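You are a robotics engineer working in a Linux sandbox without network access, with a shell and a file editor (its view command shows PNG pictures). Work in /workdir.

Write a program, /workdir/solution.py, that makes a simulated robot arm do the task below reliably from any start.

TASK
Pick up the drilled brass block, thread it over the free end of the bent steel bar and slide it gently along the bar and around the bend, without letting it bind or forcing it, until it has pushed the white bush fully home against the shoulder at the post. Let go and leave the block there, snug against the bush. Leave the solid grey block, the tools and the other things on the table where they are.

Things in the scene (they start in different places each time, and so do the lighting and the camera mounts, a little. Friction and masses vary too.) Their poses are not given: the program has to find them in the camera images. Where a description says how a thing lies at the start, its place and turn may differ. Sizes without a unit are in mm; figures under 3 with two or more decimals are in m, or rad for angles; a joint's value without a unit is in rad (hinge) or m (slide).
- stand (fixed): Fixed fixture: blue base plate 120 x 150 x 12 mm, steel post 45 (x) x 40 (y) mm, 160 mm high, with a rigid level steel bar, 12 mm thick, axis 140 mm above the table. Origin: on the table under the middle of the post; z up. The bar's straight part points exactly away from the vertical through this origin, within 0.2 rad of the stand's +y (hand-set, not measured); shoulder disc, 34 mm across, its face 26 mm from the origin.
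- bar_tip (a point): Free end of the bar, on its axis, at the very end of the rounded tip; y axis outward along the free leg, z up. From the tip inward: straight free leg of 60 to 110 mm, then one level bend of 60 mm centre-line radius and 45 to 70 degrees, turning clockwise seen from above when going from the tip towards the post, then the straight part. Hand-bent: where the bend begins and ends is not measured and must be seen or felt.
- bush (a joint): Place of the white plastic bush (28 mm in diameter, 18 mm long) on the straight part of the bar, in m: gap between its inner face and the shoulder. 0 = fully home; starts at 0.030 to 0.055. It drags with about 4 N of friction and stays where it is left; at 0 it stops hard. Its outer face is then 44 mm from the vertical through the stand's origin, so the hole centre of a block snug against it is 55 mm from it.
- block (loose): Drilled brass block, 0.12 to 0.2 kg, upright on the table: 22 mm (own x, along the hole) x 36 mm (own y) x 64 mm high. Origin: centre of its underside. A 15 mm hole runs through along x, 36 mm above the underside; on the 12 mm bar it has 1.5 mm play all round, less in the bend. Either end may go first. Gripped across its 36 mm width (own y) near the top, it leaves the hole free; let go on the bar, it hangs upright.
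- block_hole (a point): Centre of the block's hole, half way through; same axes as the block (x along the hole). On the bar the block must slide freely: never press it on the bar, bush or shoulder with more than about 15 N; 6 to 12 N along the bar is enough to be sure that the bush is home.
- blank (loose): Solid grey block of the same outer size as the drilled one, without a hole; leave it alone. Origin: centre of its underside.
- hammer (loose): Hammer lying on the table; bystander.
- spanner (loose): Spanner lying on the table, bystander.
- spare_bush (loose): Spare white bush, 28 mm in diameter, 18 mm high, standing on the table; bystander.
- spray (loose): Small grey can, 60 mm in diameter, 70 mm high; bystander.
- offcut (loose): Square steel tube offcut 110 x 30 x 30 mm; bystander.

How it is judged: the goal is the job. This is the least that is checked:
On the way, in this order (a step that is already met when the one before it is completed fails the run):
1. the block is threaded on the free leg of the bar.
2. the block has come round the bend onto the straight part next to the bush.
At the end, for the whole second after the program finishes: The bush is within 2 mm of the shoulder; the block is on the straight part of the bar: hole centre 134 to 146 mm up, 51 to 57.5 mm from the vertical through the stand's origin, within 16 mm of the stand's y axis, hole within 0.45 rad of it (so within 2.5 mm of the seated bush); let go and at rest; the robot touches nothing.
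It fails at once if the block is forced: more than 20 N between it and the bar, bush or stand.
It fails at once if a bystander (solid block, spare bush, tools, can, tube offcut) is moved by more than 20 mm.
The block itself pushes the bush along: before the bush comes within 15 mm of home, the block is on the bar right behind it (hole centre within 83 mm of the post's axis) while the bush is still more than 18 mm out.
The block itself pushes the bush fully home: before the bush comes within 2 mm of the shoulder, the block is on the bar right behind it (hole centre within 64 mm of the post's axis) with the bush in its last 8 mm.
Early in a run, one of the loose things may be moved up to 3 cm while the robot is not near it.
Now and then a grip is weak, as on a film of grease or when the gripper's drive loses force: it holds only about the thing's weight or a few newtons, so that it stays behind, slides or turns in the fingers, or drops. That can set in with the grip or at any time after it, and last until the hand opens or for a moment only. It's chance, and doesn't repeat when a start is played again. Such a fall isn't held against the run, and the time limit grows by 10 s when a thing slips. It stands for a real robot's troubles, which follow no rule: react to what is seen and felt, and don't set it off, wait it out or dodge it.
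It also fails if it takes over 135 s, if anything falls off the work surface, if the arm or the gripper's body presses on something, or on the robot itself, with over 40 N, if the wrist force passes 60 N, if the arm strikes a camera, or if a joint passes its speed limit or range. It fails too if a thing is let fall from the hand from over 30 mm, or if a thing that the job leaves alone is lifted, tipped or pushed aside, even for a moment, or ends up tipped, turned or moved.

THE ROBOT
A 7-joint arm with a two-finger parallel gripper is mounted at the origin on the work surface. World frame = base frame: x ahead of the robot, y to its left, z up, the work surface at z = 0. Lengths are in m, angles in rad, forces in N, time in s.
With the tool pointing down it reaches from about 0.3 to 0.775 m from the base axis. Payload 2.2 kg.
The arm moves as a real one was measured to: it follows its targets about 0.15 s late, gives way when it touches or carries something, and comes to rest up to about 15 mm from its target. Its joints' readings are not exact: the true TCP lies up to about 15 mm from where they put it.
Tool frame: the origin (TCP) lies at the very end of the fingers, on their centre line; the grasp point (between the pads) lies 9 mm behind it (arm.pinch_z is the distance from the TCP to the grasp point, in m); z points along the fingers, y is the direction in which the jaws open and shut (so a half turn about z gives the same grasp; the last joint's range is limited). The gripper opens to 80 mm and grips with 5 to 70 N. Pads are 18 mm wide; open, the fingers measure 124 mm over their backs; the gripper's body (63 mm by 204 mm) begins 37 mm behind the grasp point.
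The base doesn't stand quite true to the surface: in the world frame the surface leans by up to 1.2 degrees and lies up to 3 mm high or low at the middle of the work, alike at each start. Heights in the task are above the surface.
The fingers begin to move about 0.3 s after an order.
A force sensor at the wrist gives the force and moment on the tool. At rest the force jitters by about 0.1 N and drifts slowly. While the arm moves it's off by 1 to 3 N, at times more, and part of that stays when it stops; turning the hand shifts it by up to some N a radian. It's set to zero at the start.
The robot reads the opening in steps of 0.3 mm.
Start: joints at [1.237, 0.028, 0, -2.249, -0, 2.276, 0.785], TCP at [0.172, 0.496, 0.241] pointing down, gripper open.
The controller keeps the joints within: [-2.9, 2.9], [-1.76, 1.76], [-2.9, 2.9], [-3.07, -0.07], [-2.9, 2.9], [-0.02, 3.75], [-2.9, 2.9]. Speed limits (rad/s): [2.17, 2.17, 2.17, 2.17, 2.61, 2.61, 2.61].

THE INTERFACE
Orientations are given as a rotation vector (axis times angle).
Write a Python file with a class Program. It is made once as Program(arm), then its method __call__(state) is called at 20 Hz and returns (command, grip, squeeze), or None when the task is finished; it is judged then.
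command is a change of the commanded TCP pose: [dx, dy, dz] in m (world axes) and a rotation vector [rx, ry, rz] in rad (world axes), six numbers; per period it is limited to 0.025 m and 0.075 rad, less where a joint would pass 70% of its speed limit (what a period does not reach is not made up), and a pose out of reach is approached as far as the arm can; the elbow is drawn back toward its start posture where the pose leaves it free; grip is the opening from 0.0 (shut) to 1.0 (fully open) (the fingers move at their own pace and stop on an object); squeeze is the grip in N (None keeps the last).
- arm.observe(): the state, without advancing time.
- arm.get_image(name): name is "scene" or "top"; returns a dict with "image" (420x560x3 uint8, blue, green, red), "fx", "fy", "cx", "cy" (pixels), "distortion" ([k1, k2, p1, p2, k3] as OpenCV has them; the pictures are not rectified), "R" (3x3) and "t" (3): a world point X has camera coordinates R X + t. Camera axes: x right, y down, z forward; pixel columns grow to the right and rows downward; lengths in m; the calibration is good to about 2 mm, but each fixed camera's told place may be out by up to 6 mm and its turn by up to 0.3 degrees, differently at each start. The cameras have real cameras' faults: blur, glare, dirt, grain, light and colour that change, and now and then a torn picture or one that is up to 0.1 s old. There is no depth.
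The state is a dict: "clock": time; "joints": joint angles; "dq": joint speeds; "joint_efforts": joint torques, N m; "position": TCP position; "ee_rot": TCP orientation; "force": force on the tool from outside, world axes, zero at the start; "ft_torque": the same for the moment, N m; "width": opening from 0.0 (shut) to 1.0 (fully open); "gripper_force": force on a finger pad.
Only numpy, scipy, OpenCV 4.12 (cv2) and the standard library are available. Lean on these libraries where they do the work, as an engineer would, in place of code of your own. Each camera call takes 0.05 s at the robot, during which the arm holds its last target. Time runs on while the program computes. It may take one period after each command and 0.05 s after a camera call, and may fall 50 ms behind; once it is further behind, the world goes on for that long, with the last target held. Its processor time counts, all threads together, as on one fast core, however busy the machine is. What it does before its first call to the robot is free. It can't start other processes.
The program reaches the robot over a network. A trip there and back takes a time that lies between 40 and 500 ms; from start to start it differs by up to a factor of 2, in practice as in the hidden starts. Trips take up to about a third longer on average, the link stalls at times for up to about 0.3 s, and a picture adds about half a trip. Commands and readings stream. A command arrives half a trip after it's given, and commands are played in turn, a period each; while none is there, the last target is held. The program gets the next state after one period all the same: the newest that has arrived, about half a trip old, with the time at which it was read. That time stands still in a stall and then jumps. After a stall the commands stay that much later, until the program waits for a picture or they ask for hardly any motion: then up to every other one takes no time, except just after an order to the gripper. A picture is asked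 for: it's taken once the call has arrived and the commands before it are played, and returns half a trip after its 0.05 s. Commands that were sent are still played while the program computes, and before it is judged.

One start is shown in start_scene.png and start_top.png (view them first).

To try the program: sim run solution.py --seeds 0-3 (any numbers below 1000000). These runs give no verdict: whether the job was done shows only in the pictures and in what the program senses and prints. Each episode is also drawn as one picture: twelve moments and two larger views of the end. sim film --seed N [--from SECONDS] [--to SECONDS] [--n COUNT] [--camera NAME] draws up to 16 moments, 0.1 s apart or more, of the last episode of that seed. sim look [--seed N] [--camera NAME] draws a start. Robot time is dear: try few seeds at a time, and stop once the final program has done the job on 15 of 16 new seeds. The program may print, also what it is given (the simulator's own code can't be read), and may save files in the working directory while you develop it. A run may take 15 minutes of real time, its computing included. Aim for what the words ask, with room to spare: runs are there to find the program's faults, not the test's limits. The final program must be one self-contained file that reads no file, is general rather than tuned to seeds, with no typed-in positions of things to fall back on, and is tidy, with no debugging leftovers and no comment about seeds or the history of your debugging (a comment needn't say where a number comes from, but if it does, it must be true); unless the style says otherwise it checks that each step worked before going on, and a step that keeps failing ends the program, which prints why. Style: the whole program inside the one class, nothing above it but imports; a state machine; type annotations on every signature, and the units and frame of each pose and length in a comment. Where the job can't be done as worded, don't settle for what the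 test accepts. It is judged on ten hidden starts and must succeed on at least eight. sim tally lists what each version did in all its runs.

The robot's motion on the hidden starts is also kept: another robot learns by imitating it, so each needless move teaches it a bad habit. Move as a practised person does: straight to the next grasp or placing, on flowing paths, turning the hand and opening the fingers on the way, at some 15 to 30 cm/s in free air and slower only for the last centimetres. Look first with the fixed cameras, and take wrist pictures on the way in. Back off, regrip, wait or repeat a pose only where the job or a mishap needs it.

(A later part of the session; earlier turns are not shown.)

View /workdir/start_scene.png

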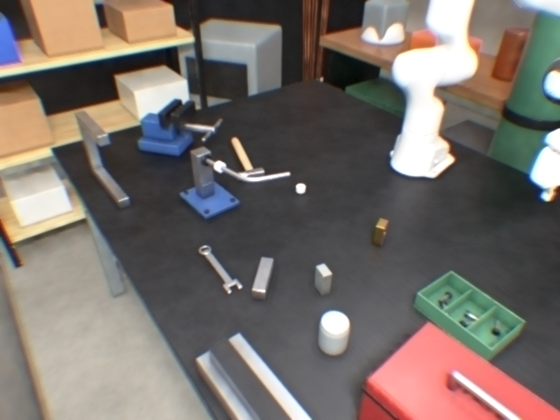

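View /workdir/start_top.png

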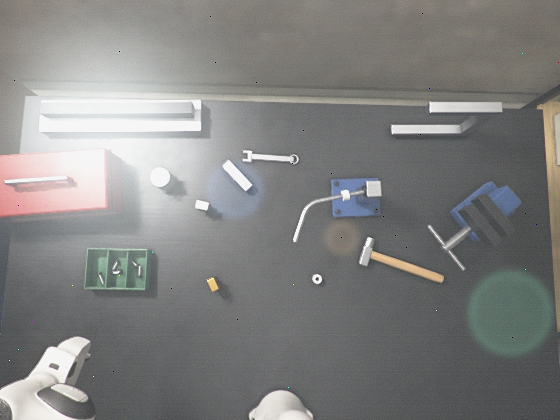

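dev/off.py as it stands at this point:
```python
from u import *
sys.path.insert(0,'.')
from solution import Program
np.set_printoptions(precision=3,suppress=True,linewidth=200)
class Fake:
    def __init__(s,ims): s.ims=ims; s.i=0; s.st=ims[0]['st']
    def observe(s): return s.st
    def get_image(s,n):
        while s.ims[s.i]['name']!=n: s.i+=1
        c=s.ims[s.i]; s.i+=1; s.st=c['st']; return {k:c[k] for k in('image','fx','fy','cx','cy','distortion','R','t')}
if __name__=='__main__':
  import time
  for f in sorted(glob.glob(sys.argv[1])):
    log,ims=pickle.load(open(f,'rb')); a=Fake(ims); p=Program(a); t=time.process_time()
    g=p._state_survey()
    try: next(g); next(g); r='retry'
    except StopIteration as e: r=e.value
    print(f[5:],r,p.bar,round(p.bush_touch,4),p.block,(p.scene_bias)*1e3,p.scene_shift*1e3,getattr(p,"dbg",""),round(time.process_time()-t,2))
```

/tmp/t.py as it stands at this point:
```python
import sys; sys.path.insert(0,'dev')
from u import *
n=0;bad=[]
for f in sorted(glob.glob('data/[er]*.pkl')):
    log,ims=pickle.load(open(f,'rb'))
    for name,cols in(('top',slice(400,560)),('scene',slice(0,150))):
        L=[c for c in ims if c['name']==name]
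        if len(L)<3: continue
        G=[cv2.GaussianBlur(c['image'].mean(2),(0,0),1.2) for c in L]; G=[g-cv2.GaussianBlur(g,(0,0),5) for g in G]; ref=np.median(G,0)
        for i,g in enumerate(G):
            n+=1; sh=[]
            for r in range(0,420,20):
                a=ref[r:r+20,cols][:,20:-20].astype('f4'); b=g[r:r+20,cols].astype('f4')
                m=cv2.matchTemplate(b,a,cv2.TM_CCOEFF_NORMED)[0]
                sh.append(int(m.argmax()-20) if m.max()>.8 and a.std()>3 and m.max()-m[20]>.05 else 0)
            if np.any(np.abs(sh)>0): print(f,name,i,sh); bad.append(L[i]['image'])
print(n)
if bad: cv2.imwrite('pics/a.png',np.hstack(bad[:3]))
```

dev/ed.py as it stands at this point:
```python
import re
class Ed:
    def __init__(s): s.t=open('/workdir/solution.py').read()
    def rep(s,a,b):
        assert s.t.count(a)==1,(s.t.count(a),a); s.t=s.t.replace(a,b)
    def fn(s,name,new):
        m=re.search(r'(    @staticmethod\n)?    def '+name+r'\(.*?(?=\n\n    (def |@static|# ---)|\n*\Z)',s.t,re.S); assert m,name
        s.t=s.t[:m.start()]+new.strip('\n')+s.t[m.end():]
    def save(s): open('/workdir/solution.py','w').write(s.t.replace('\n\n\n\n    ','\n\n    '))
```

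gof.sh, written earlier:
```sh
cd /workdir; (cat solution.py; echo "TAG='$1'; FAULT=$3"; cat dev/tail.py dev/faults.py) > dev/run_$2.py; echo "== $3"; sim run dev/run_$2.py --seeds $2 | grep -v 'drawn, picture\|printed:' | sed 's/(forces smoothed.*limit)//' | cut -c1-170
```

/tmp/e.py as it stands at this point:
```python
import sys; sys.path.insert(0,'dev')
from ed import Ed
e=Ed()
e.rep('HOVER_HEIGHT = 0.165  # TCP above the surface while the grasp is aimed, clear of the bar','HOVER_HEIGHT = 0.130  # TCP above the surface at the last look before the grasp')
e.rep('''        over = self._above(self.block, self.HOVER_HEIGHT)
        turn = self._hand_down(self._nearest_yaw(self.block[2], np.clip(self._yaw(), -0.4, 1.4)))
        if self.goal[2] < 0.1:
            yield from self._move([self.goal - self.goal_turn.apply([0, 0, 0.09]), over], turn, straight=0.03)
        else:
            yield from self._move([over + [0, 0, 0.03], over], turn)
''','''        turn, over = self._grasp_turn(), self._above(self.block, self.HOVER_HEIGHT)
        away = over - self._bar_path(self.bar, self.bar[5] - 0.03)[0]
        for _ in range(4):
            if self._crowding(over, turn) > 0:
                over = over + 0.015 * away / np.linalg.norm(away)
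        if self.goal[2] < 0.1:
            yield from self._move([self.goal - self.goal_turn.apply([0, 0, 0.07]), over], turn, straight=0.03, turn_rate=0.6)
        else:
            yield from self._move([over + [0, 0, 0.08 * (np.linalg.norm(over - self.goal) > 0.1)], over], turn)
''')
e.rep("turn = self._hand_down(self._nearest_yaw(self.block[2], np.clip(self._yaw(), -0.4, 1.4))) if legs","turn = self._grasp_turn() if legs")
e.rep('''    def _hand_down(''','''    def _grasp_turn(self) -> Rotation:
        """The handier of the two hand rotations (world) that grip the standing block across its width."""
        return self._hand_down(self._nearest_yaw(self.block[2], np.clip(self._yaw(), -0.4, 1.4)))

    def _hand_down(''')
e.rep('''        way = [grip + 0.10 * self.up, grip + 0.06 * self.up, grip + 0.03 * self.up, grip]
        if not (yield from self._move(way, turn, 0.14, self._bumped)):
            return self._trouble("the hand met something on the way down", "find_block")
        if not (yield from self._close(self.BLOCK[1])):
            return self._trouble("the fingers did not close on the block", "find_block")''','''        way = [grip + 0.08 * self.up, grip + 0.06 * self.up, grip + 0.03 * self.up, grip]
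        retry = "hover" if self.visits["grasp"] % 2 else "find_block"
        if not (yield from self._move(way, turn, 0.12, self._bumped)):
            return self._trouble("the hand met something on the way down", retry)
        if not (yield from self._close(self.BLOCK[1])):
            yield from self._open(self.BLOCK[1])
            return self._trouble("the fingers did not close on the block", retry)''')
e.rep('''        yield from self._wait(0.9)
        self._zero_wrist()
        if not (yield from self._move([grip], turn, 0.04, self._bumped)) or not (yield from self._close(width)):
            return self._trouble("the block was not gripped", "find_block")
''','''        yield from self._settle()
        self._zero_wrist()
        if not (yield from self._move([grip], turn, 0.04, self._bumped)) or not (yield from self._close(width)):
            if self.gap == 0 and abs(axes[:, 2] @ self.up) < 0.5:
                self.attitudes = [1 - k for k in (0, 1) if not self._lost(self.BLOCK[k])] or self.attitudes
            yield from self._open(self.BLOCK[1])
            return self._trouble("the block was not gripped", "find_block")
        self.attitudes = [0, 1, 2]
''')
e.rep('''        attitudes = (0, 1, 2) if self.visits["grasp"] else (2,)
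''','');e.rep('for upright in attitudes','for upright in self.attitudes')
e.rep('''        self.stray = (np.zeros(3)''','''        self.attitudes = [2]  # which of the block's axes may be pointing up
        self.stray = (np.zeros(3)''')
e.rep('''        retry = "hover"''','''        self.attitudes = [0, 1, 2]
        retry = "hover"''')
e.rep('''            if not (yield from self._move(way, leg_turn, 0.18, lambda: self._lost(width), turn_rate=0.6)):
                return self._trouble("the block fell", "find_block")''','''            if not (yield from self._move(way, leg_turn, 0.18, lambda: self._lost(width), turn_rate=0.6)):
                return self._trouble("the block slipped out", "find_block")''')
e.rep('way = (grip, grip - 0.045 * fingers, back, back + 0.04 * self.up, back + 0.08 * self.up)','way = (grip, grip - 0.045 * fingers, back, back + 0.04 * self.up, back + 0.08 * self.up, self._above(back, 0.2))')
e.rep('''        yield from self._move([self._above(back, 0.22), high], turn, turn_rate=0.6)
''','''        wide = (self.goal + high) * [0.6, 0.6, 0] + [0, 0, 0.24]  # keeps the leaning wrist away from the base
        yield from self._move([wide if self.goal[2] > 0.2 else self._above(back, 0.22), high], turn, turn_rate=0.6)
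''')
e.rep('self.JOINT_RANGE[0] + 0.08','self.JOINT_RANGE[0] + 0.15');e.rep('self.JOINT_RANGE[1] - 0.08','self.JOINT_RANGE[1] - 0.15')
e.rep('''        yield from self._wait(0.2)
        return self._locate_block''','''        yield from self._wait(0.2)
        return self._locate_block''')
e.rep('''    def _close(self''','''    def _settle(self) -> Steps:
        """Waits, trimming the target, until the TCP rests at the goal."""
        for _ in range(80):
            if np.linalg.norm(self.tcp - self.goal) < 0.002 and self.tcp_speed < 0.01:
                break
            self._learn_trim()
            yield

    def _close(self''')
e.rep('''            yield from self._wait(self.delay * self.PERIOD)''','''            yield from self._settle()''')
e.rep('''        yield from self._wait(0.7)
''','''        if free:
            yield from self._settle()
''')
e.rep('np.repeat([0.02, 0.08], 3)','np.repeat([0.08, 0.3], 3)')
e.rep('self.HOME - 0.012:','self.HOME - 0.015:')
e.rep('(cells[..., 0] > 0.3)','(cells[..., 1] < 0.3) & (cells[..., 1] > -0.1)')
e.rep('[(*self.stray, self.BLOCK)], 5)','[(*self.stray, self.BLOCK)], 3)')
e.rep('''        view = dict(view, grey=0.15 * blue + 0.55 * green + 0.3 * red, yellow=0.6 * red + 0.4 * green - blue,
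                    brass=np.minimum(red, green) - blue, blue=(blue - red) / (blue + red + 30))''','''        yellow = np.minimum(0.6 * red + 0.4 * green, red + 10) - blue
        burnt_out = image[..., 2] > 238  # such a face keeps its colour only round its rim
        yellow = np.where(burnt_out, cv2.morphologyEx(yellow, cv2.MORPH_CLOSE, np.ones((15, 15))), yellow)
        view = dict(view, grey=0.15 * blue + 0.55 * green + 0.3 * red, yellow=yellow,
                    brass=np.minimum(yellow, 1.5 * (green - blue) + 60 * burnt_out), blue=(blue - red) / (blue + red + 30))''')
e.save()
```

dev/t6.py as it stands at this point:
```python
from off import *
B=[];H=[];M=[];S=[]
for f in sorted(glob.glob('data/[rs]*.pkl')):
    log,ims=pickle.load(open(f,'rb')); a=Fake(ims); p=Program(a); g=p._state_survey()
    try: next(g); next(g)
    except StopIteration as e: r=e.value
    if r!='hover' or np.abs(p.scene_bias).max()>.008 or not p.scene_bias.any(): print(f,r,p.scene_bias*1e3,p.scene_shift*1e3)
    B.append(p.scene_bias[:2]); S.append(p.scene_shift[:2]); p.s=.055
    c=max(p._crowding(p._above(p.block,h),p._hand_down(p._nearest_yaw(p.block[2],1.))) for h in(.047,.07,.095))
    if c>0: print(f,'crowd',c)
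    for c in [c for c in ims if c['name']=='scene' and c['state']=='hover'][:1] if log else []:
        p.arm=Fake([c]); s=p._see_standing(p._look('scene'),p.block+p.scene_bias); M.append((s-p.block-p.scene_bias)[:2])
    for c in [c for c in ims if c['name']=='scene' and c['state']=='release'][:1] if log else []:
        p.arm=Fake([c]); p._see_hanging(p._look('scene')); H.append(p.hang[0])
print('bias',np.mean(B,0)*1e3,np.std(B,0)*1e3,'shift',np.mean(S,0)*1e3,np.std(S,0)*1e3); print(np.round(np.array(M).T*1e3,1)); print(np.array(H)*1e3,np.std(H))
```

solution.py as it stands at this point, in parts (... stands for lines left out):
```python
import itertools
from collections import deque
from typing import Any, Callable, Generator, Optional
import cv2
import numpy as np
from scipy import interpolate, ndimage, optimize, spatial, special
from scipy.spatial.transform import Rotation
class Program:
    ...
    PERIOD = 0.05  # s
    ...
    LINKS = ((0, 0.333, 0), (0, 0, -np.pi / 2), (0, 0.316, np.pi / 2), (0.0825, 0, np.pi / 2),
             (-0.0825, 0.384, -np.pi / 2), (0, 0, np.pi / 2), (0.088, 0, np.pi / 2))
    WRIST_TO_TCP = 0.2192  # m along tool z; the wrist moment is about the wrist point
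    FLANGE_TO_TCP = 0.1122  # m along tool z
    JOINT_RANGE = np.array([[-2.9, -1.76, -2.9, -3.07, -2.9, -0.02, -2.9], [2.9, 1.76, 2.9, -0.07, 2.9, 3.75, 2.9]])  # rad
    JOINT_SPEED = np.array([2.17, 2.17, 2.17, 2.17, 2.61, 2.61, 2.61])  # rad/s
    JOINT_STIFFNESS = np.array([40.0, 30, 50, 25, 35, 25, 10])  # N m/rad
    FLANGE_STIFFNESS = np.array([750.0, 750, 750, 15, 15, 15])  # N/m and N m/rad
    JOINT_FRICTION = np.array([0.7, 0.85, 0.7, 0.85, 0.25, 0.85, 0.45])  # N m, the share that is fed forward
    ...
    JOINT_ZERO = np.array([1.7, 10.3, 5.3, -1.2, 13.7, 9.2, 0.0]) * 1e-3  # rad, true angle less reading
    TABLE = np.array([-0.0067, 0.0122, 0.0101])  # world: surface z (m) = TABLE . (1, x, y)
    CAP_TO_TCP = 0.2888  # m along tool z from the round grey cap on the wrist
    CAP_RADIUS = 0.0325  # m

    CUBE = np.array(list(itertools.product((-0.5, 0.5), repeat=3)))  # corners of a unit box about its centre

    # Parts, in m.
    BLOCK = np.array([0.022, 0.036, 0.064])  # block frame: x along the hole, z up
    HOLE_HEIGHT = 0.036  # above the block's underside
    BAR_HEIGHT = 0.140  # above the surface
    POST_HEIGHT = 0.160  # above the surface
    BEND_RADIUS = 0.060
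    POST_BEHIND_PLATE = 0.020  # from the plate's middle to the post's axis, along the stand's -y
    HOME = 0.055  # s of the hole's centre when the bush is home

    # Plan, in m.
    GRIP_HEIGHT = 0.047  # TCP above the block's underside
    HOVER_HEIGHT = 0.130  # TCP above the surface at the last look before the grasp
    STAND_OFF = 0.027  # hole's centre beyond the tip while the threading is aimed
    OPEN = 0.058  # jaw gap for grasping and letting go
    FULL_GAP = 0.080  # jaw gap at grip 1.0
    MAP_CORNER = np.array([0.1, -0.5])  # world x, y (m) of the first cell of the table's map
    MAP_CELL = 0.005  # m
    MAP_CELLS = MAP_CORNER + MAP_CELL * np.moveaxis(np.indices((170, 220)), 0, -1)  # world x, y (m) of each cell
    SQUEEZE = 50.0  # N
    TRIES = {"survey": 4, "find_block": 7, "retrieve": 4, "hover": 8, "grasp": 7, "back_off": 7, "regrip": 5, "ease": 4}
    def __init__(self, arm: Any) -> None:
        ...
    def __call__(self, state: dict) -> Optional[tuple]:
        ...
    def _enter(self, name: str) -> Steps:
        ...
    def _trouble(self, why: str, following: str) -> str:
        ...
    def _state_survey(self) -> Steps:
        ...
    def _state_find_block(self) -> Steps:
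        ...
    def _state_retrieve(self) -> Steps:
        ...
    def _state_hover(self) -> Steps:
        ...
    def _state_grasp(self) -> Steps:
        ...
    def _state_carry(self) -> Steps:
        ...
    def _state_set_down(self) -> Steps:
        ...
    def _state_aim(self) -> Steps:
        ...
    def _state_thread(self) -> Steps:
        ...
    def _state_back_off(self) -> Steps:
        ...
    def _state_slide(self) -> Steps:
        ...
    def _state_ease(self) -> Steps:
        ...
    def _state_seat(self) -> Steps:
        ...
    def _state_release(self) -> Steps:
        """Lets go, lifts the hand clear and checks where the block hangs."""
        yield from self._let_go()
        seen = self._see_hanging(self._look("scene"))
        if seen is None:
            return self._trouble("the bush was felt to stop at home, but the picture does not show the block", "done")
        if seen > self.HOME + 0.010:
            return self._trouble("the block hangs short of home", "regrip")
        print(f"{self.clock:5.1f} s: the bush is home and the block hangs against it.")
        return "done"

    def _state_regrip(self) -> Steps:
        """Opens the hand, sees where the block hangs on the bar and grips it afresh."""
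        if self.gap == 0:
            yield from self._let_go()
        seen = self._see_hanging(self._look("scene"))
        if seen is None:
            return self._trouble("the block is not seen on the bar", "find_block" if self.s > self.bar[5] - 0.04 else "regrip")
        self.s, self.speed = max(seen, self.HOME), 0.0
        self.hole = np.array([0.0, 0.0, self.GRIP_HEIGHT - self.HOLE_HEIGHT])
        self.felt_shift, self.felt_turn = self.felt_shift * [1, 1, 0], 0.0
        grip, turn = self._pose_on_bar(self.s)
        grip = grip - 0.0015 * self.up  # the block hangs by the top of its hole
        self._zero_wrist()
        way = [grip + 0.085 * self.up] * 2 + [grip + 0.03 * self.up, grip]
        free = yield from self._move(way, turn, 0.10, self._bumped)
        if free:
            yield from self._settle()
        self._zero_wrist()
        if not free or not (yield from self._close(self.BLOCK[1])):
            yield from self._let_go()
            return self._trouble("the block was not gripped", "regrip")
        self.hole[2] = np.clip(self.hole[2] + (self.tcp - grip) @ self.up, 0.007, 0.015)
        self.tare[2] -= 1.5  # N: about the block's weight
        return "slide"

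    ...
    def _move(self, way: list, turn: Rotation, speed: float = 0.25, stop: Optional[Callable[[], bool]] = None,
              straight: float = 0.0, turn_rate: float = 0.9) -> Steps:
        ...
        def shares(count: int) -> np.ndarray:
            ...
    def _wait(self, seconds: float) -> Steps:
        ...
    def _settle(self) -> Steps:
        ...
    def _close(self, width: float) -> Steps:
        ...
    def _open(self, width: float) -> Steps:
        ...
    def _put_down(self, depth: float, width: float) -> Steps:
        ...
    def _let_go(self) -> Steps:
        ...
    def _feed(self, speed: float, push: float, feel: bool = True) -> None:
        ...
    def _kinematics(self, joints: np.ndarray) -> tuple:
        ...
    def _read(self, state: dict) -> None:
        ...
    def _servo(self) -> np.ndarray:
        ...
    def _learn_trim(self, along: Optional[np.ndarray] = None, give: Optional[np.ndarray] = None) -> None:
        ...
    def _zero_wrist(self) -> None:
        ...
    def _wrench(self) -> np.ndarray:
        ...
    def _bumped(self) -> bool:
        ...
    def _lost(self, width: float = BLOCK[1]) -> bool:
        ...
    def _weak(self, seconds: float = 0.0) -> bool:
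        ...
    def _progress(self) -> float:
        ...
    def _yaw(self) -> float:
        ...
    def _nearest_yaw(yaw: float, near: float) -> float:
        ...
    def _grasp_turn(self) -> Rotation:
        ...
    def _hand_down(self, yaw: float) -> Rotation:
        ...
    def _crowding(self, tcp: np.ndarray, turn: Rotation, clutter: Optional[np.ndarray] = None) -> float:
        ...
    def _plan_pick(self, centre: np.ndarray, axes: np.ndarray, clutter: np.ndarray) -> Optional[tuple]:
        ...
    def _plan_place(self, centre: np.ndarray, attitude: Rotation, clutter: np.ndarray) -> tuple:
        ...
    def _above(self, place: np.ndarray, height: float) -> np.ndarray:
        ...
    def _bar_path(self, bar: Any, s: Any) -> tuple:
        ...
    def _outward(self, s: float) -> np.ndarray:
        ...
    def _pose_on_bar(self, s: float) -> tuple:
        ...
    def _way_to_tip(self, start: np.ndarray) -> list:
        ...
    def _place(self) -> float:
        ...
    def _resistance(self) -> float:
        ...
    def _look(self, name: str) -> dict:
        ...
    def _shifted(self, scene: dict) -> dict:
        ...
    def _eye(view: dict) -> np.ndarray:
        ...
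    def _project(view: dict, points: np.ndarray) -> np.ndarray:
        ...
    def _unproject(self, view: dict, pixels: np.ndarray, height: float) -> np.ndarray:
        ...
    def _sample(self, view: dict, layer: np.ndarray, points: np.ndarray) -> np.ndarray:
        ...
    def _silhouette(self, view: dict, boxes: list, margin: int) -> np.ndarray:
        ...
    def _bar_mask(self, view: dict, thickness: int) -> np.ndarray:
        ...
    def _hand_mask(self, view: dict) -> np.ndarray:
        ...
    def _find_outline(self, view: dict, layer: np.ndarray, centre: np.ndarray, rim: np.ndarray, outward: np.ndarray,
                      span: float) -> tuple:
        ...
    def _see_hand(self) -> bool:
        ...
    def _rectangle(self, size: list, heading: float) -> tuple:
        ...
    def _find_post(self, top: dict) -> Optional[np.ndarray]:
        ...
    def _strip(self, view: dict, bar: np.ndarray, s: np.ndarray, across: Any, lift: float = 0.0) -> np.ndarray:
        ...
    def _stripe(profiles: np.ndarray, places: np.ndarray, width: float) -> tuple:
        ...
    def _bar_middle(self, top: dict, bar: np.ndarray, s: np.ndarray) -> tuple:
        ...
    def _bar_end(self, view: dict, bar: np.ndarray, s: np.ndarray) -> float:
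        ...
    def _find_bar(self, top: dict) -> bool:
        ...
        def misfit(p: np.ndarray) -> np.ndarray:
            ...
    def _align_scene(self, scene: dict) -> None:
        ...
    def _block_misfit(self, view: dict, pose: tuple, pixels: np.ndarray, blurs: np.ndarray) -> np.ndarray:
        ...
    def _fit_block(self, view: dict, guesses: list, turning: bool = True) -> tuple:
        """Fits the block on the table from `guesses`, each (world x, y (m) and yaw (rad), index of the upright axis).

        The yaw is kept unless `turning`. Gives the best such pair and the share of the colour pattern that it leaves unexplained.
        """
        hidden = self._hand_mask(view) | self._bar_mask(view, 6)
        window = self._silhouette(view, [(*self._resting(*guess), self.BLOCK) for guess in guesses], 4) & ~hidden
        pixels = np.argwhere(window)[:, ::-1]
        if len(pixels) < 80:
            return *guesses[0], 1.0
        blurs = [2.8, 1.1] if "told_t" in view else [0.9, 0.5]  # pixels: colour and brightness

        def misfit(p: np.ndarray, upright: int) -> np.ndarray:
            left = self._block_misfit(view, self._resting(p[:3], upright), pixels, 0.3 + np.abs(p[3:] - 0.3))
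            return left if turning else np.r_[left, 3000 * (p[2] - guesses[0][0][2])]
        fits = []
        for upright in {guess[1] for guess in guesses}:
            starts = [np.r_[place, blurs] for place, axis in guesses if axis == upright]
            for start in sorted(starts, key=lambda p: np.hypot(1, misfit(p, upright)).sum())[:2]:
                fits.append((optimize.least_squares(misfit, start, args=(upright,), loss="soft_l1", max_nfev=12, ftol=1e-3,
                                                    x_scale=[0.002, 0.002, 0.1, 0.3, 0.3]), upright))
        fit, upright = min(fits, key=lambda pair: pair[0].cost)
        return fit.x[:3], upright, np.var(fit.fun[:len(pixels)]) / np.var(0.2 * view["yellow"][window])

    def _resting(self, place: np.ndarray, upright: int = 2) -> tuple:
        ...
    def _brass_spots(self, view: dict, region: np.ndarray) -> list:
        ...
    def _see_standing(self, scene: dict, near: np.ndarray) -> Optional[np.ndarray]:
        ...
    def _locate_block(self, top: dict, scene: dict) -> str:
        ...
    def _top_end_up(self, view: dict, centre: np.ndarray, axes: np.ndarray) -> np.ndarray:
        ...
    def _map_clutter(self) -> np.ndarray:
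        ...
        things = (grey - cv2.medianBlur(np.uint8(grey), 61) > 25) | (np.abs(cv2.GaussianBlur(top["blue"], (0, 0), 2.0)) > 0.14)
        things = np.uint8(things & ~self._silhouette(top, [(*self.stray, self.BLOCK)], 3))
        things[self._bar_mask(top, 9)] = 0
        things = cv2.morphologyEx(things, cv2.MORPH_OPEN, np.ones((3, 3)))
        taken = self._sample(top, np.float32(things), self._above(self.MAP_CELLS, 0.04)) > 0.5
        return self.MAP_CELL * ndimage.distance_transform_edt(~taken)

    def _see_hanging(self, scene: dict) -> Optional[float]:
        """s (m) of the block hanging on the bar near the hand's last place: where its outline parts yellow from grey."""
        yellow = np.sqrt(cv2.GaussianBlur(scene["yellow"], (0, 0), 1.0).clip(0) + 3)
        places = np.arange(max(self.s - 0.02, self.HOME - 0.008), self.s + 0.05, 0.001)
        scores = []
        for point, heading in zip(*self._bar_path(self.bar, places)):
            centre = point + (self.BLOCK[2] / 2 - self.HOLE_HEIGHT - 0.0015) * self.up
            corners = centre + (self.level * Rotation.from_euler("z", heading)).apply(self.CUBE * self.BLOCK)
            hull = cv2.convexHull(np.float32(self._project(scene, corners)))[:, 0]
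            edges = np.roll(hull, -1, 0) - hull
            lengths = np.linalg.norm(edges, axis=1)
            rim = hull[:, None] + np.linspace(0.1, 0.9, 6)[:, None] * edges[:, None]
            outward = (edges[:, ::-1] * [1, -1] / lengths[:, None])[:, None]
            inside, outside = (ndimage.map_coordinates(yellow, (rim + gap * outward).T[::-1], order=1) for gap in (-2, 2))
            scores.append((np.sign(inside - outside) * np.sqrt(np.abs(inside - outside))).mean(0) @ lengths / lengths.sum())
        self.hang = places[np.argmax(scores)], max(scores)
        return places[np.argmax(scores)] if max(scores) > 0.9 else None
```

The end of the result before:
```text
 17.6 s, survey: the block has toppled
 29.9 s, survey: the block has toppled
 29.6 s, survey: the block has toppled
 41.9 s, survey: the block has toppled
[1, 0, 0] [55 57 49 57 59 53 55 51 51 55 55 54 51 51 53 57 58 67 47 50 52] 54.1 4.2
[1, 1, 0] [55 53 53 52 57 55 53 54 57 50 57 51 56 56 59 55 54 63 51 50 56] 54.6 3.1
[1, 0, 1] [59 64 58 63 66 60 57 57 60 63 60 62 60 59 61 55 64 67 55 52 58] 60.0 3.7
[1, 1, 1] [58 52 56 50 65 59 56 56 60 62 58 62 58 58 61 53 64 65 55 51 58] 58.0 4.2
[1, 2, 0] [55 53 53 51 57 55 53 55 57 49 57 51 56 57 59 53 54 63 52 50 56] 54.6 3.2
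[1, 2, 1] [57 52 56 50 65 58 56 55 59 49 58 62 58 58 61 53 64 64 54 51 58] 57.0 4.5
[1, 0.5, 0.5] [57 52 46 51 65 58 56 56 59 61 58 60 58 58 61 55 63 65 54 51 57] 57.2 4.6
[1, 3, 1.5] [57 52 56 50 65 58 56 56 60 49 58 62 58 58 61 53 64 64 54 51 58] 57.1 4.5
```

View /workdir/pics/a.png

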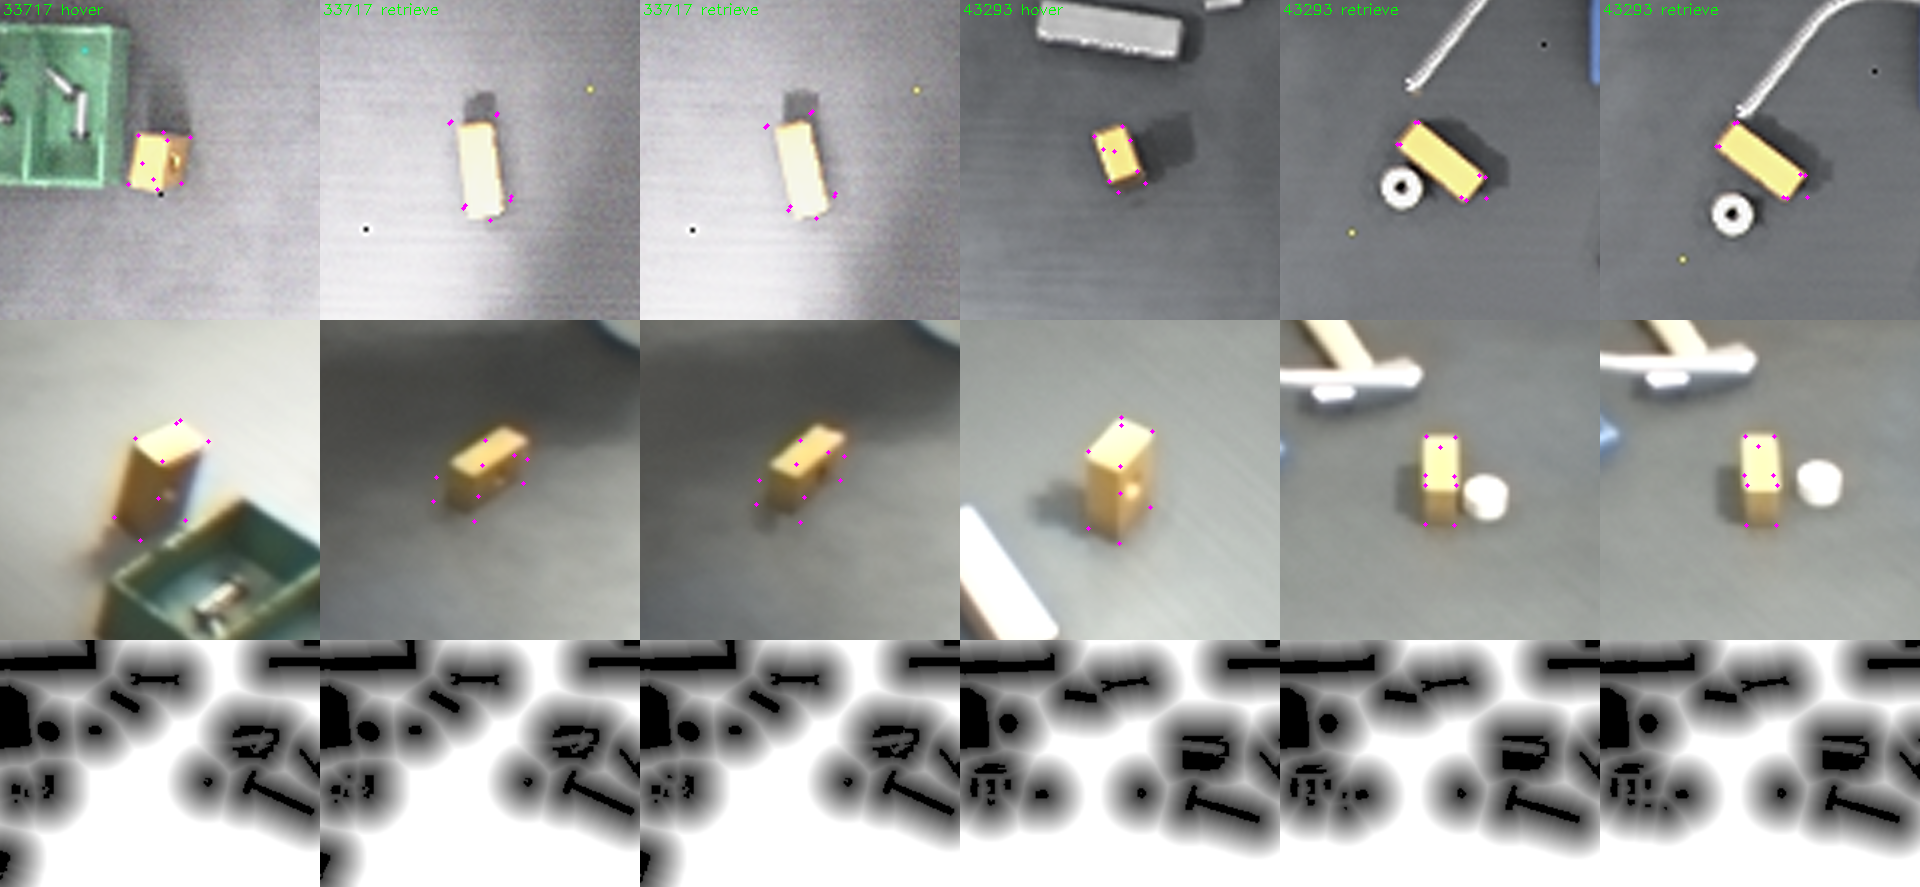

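```bash
cd /workdir; cat > /tmp/t.py <<'E'
import sys; sys.path.insert(0,'dev')
from off import *
log,ims=pickle.load(open('data/rd_33717.pkl','rb')); p=Program(Fake(ims)); g=p._state_survey()
try: next(g); next(g)
except StopIteration: pass
i=[i for i,c in enumerate(ims) if c['state']=='find_block' and c['name']=='top'][1]
p.attitudes=[0,1,2]; p.arm=Fake(ims[i:]); top,sc=p._look('top'),p._look('scene')
from scipy import optimize
o=optimize.least_squares
def w(*a,**k):
    r=o(*a,**k); print(k.get('args'),r.cost,a[1],r.x,r.nfev); return r
optimize.least_squares=w
p._locate_block(top,sc); u=np.int32(proj(top,p.stray[0])); print(top['image'][u[1],u[0]-8:u[0]+9].T); print(top['yellow'][u[1],u[0]-8:u[0]+9].round())
E
python3 /tmp/t.py
```

```text
(0,) 1158.7441825641008 [0.322 0.082 1.571 0.9   0.5  ] [0.321 0.084 1.766 0.776 1.486] 9
(0,) 1158.5465406707633 [0.322 0.082 2.094 0.9   0.5  ] [0.321 0.084 1.767 0.78  1.498] 9
(1,) 1221.2312213859711 [0.323 0.081 0.    0.9   0.5  ] [0.321 0.082 0.179 0.637 1.213] 8
(1,) 1218.373502965746 [0.323 0.081 0.524 0.9   0.5  ] [0.322 0.081 0.197 0.73  1.539] 7
(2,) 1677.6612755035962 [0.326 0.079 1.571 0.9   0.5  ] [0.327 0.08  1.765 1.9   0.759] 5
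(2,) 1633.9015884132823 [0.326 0.079 2.094 0.9   0.5  ] [0.327 0.084 1.71  1.538 0.305] 12
 17.6 s, survey: the block has toppled
[[220 210 212 191 215 224 224 225 227 226 227 222 212 135 141 153 166]
 [215 204 205 193 239 246 246 246 246 246 246 246 246 158 145 151 162]
 [217 208 209 198 245 246 246 246 246 246 246 246 246 174 150 153 165]]
[ 1.  1. -0.  9. 32. 32. 32. 32. 32. 32. 32. 32. 38. 35. 10.  2.  1.]
```

```bash
cd /workdir; cat > /tmp/e.py <<'E'
import sys; sys.path.insert(0,'dev')
from ed import Ed
e=Ed()
e.rep('''        fit, upright = min(fits, key=lambda pair: pair[0].cost)
''','''        fit, upright = min(fits, key=lambda pair: np.abs(pair[0].fun[:2 * len(pixels)]).reshape(2, -1).mean(1).prod())
''')
e.rep('burnt_out = image[..., 2] > 238  #','burnt_out = (image[..., 2] > 238) & (name == "top")  #')
e.fn('_see_hanging','''
    def _see_hanging(self, scene: dict) -> Optional[float]:
        """s (m) of the block hanging on the bar near the hand's last place, by the colour and brightness at its outline."""
        yellow = np.sqrt(cv2.GaussianBlur(scene["yellow"], (0, 0), 1.0).clip(0) + 3)
        grey = np.sqrt(cv2.GaussianBlur(scene["grey"], (0, 0), 0.6) + 5)
        places = np.arange(max(self.s - 0.02, self.HOME - 0.008), self.s + 0.05, 0.001)
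        scores = []
        for point, heading in zip(*self._bar_path(self.bar, places)):
            centre = point + (self.BLOCK[2] / 2 - self.HOLE_HEIGHT - self.PLAY) * self.up
            corners = centre + (self.level * Rotation.from_euler("z", heading)).apply(self.CUBE * self.BLOCK)
            hull = cv2.convexHull(np.float32(self._project(scene, corners)))[:, 0]
            edges = np.roll(hull, -1, 0) - hull
            lengths = np.linalg.norm(edges, axis=1)
            rim = hull[:, None] + np.linspace(0.1, 0.9, 6)[:, None] * edges[:, None]
            outward = (edges[:, ::-1] * [1, -1] / lengths[:, None])[:, None]
            colour, brightness = (ndimage.map_coordinates(layer, (rim - gap * outward).T[::-1], order=1)
                                  - ndimage.map_coordinates(layer, (rim + gap * outward).T[::-1], order=1)
                                  for layer, gap in ((yellow, 2), (grey, 1)))
            contrasts = (np.sign(colour) * np.sqrt(np.abs(colour))).mean(0), np.sqrt(np.abs(brightness.mean(0)))
            scores.append(np.average(contrasts, axis=1, weights=lengths))
        best = np.sum(scores, axis=1).argmax()
        self.hang = places[best], scores[best][0]
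        return places[best] if scores[best][0] > 0.85 else None
''')
e.rep('''    BAR_HEIGHT = 0.140''','''    PLAY = 0.0015  # of the hole round the bar
    BAR_HEIGHT = 0.140''')
e.rep('grip - 0.0015 * self.up','grip - self.PLAY * self.up')
e.rep('if seen > self.HOME + 0.010:','if seen > self.HOME + 0.013:')
e.save()
E
python3 /tmp/e.py; python3 /tmp/t.py >/dev/null; cat >> /tmp/t.py <<'E'
print(p.stray)
E
python3 /tmp/t.py | tail -3; OMP_NUM_THREADS=1 python3 dev/t6.py | tail -4
sh dev/gof.sh e 143 "('none',0)"; sh dev/gof.sh e 21 "('drop',('thread',5))";  sh dev/gof.sh e 18 "('drop',('carry',26))"; sh dev/gof.sh e 22 "('drop',('carry',20))"; sh dev/gof.sh e 23 "('weak',(-.015,))"
```

```text
(array([0.321, 0.084, 0.009]), array([[-0.012, -0.195, -0.981],
       [-0.01 ,  0.981, -0.195],
       [ 1.   ,  0.008, -0.014]]))
bias [2.221 3.37 ] [2.32  3.184] shift [-0.391  0.49 ] [5.084 4.687]
[[ 15.6   0.6  20.7   0.2  14.9   0.1  -0.3   1.1  -0.6   2.8  18.7  -8.6  21.9 -12.3  -5.6  -7.4  -1.1  -0.1  -0.5   0.    4.4   0.1]
 [ 10.6   1.1  -8.4  -0.    2.5   0.5   0.4   0.5  -0.4   0.3   8.1  25.5  -4.9   9.1 -26.3 -16.7 -23.4  -0.   30.4  -0.3   5.1   0.3]]
[55. 53. 53. 52. 57. 55. 53. 54. 56. 50. 57. 51. 56. 48. 59. 53. 54. 62. 51. 50. 56.] 0.0031993480061411122
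== ('none',0)
seed 143: ran (85.94 s, 1.84 s of it while the program computed)
  peaks : {'wrist_N': 10.0, 'joint_speed': 0.48}
      [1.0] survey 
      [1.1] hover bar [0.698, -0.123, 1.668, 0.156, 0.844, 0.283] bush 95.9 blk [0.621, 0.163, 2.801] dsc [3.5, 2.4, -0.0] delay 11
      5.0 s, hover: the bar is in the hand's way
      [5.0] retrieve 
     15.1 s, retrieve: the block was not gripped
      [15.1] find_block 
      [19.5] hover bar [0.698, -0.123, 1.668, 0.156, 0.844, 0.283] bush 95.9 blk [0.627, 0.194, 2.596] dsc [3.7, 2.6, -0.1] delay 11
     23.5 s, hover: the bar is in the hand's way
      [23.5] retrieve 
     32.2 s, retrieve: the block slipped out
      [32.2] find_block 
      [36.4] hover bar [0.698, -0.123, 1.668, 0.156, 0.844, 0.283] bush 95.9 blk [0.627, 0.195, -0.525] dsc [3.8, 2.7, -0.0] delay 11
     40.6 s, hover: the bar is in the hand's way
      [40.6] retrieve 
      [55.9] hover bar [0.698, -0.123, 1.668, 0.156, 0.844, 0.283] bush 95.9 blk [0.415, 0.185, -0.525] dsc [3.8, 2.7, -0.0] delay 11
      [60.4] grasp hand [1.0, 2.8, 0.0] moved [-2.7, -1.1, -0.0]
      [62.8] carry hole [0.5, -0.0, 12.5] err [0.4, -0.1, 1.4]
      [64.4] aim 
      [65.2] thread hand [2.0, 2.5, 0.0] felt [0.0, 0.0, 0.0] touch 0.0
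      [68.3] slide felt [0.0, 0.0, 0.0] 0.0 place 280.5 res 0.2
      [76.2] seat felt [0.8, 0.2, -0.2] 0.0 place 103.8 res 0.4
      [82.1] release felt [1.7, 0.3, 0.1] -3.2 place 52.8 res 9.1
     84.4 s: the bush is home and the block hangs against it.
      [84.4] done hang 56.0 1.24
      key 66077
1 run
== ('drop',('thread',5))
seed 21: ran (62.86 s, 1.08 s of it while the program computed)
  peaks : {'wrist_N': 9.89, 'joint_speed': 0.57}
      [0.7] survey 
      [0.8] hover bar [0.613, -0.098, 1.578, 0.16, 0.837, 0.289] bush 108.8 blk [0.658, 0.226, 0.583] dsc [5.3, 2.1, 0.0] delay 8
      [4.5] grasp hand [5.2, 4.8, 0.0] moved [15.2, -25.3, 0.0]
      [6.9] carry hole [-1.3, -0.0, 9.9] err [1.7, -0.4, -1.1]
      [9.2] aim 
      [9.9] thread hand [4.2, 4.3, 0.0] felt [0.0, 0.0, 0.0] touch 0.0
     10.8 s, thread: the grip is weak
      [10.8] set_down 
     10.8 s, set_down: the block fell
      [10.8] find_block 
      [14.5] hover bar [0.613, -0.098, 1.578, 0.16, 0.837, 0.289] bush 108.8 blk [0.511, 0.177, 2.462] dsc [3.6, 0.4, -0.0] delay 8
     18.1 s, hover: the bar is in the hand's way
      [18.1] retrieve 
      [30.5] hover bar [0.613, -0.098, 1.578, 0.16, 0.837, 0.289] bush 108.8 blk [0.355, 0.28, 2.462] dsc [3.6, 0.4, -0.0] delay 8
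      [32.8] grasp hand [3.0, 6.0, 0.0] moved [-0.6, -1.3, -0.0]
      [35.1] carry hole [0.7, -0.0, 13.3] err [0.8, -0.0, 2.3]
     35.2 s, carry: the grip is weak
      [35.2] set_down 
      [35.9] hover bar [0.613, -0.098, 1.578, 0.16, 0.837, 0.289] bush 108.8 blk [0.355, 0.28, 2.462] dsc [3.6, 0.4, -0.0] delay 8
      [37.6] grasp hand [3.7, 5.8, 0.0] moved [-0.4, -0.3, -0.0]
      [39.9] carry hole [-0.3, -0.0, 12.1] err [0.1, 0.6, 1.0]
      [41.6] aim 
      [42.2] thread hand [4.2, 4.5, 0.0] felt [0.0, 0.0, 0.0] touch 0.0
      [45.4] slide felt [-0.3, -0.3, -0.0] 0.0 place 286.8 res 0.1
      [52.9] seat felt [-1.2, -1.3, -0.3] 0.0 place 115.5 res 0.2
      [59.3] release felt [-1.2, -1.3, -0.3] -3.2 place 54.3 res 9.0
     61.4 s: the bush is home and the block hangs against it.
      [61.4] done hang 57.0 1.10
      key 30789
1 run
== ('drop',('carry',26))
seed 18: ran (75.87 s, 1.21 s of it while the program computed)
  peaks : {'wrist_N': 10.13, 'joint_speed': 0.63}
      [0.8] survey 
      [1.0] hover bar [0.598, -0.301, 1.716, 0.146, 1.056, 0.299] bush 97.0 blk [0.378, 0.343, 1.435] dsc [6.8, 2.0, 0.2] delay 10
      [4.1] grasp hand [1.8, 0.0, 0.0] moved [-0.0, 29.6, 0.2]
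      [6.5] carry hole [-1.3, -0.0, 9.1] err [1.1, 1.0, -2.0]
      8.5 s, carry: the grip is weak
      [8.5] set_down 
      8.6 s, set_down: the block fell
      [8.6] find_block 
     12.6 s, find_block: the block has toppled
      [12.6] retrieve 
     21.0 s, retrieve: the block was not gripped
      [21.0] find_block 
     25.0 s, find_block: the block has toppled
      [25.0] retrieve 
      [41.3] hover bar [0.598, -0.301, 1.716, 0.146, 1.056, 0.299] bush 97.0 blk [0.43, 0.135, -0.686] dsc [6.8, 2.0, 0.2] delay 10
      [46.0] grasp hand [1.3, 0.5, 0.0] moved [-5.3, 5.8, -0.3]
      [48.4] carry hole [0.3, -0.0, 13.5] err [0.8, 0.6, 2.4]
      [50.2] aim 
      [51.0] thread hand [0.8, 2.3, 0.0] felt [0.0, 0.0, 0.0] touch 0.0
     53.9 s, thread: the tip missed the hole
      [53.9] back_off 
      [55.3] thread hand [0.8, 2.3, 0.0] felt [-0.2, -0.9, 5.9] touch [-0.3, -0.6, 8.5]
      [58.7] slide felt [-0.2, -0.9, 5.9] 0.0 place 296.5 res 0.4
      [67.4] seat felt [1.1, -1.1, 7.3] 0.0 place 104.0 res 0.8
      [72.0] release felt [1.3, -1.1, 8.1] -1.6 place 58.0 res 9.0
     74.3 s: the bush is home and the block hangs against it.
      [74.3] done hang 47.0 1.34
      key 33717
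1 run
== ('drop',('carry',20))
seed 22: ran (71.95 s, 0.82 s of it while the program computed)
  peaks : {'wrist_N': 10.62, 'joint_speed': 0.6}
      [1.1] survey 
      [1.3] hover bar [0.594, -0.306, 1.566, 0.16, 1.161, 0.329] bush 85.9 blk [0.66, 0.133, 2.582] dsc [1.6, 3.5, -0.0] delay 12
      [5.9] grasp hand [-1.8, -2.7, 0.0] moved [1.1, 1.7, -0.0]
      [8.7] carry hole [1.0, 0.0, 9.4] err [0.7, -0.7, -1.6]
     10.6 s, carry: the grip is weak
      [10.6] set_down 
     10.7 s, set_down: the block fell
      [10.7] find_block 
     15.6 s, find_block: the block has toppled
      [15.6] retrieve 
      [33.5] hover bar [0.594, -0.306, 1.566, 0.16, 1.161, 0.329] bush 85.9 blk [0.425, 0.155, -1.762] dsc [1.6, 3.5, -0.0] delay 12
      [37.1] grasp hand [-2.3, -1.7, 0.0] moved [-3.1, -0.4, 0.0]
      [39.8] carry hole [-0.8, -0.0, 13.4] err [1.7, 0.3, 2.4]
      [42.1] aim 
      [43.2] thread hand [-2.8, -2.0, 0.0] felt [0.0, 0.0, 0.0] touch 0.0
     46.8 s, thread: the tip missed the hole
      [46.8] back_off 
      [48.3] thread hand [-2.8, -2.0, 0.0] felt [-0.4, -1.2, 3.2] touch [-0.8, -1.7, 5.3]
      [51.8] slide felt [-0.4, -1.3, 3.8] 0.0 place 326.5 res 0.3
      [62.0] seat felt [-0.5, -1.4, 6.8] 0.0 place 93.3 res 0.3
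      [67.8] release felt [0.3, -1.4, 7.4] 0.0 place 50.0 res 8.9
     70.3 s: the bush is home and the block hangs against it.
      [70.3] done hang 47.0 1.60
      key 51020
1 run
== ('weak',(-.015,))
seed 23: ran (40.68 s, 0.34 s of it while the program computed)
  peaks : {'wrist_N': 10.51, 'joint_speed': 0.38}
      [1.0] survey 
      [1.1] hover bar [0.588, -0.094, 1.588, 0.155, 0.869, 0.276] bush 102.4 blk [0.534, 0.276, 0.543] dsc [1.0, 4.9, -0.0] delay 11
      [4.8] grasp hand [0.8, -4.7, 0.0] moved [10.9, -21.1, 0.0]
      [7.5] carry hole [-1.8, 0.0, 9.3] err [1.4, 0.9, -1.7]
      [9.7] aim 
      [10.7] thread hand [0.0, -4.0, 0.0] felt [0.0, 0.0, 0.0] touch 0.0
      [14.1] slide felt [0.0, 0.0, 0.0] 0.0 place 273.5 res -0.0
      [21.6] seat felt [-0.0, -0.0, -0.0] 0.0 place 109.8 res -0.1
     24.0 s, seat: the grip is weak
      [24.0] regrip 
      [31.0] seat felt [0.1, 0.0, 0.0] 0.0 place 66.0 res -0.0
      [36.8] release felt [0.3, 0.0, -0.1] -0.1 place 49.3 res 9.0
     39.1 s: the bush is home and the block hangs against it.
      [39.1] done hang 55.0 1.54
      key 17978
1 run
```

```bash
cd /workdir; cat > /tmp/t.py <<'E'
import sys; sys.path.insert(0,'dev')
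from off import *
T=[]
for f in ['rc_55654','rd_33717','re_33717','rd_43293','re_51020']:
    log,ims=pickle.load(open(f'data/{f}.pkl','rb')); p=Program(Fake(ims)); g=p._state_survey()
    try: next(g); next(g)
    except StopIteration: pass
    p.attitudes=[0,1,2]
    for i in [i for i,c in enumerate(ims) if c['state']=='find_block' and c['name']=='top']:
        p.arm=Fake(ims[i:]); top,sc=p._look('top'),p._look('scene'); r=p._locate_block(top,sc); ctr,R=p.stray
        if r!='retrieve': continue
        p.hand_shift=ims[i]['snap']['hand_shift']; pl=p._plan_pick(ctr,R,p._map_clutter()); print(f,'up',np.abs(R[2]).argmax(),'lean',-pl[1].apply([0,0,1])@R[:,2], p._sample(top,top['grey'],p._above(ctr,.025)+np.linspace(-.024,.024,13)[:,None]*R[:,2]).round())
        col=[]
        for c in(top,sc):
            u=proj(c,ctr); S=8; im=cv2.warpAffine(c['image'],np.array([[S,0,160-S*u[0]],[0,S,160-S*u[1]]]),(320,320),flags=cv2.INTER_CUBIC)
            for q in proj(c,ctr+np.vstack([p.CUBE*p.BLOCK,[0,0,.045]])@R.T): cv2.circle(im,tuple(np.int32(np.round((q-u)*S+160))),2,(255,0,255),-1)
            col.append(im)
        T.append(np.vstack(col)); break
cv2.imwrite('pics/a.png',np.hstack(T))
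E
python3 /tmp/t.py | grep -v toppled
```

View /workdir/pics/a.png

```text
Traceback (most recent call last):
  File "/tmp/t.py", line 12, in <module>
    p.hand_shift=ims[i]['snap']['hand_shift']; pl=p._plan_pick(ctr,R,p._map_clutter()); print(f,'up',np.abs(R[2]).argmax(),'lean',-pl[1].apply([0,0,1])@R[:,2], p._sample(top,top['grey'],p._above(ctr,.025)+np.linspace(-.024,.024,13)[:,None]*R[:,2]).round())
                                                  ~~~~~~~~~~~~^^^^^^^^^^^^^^^^^^^^^^^^
  File "/workdir/solution.py", line 663, in _plan_pick
    grip = pinch + self.arm.pinch_z * fingers
                   ^^^^^^^^^^^^^^^^
AttributeError: 'Fake' object has no attribute 'pinch_z'
```

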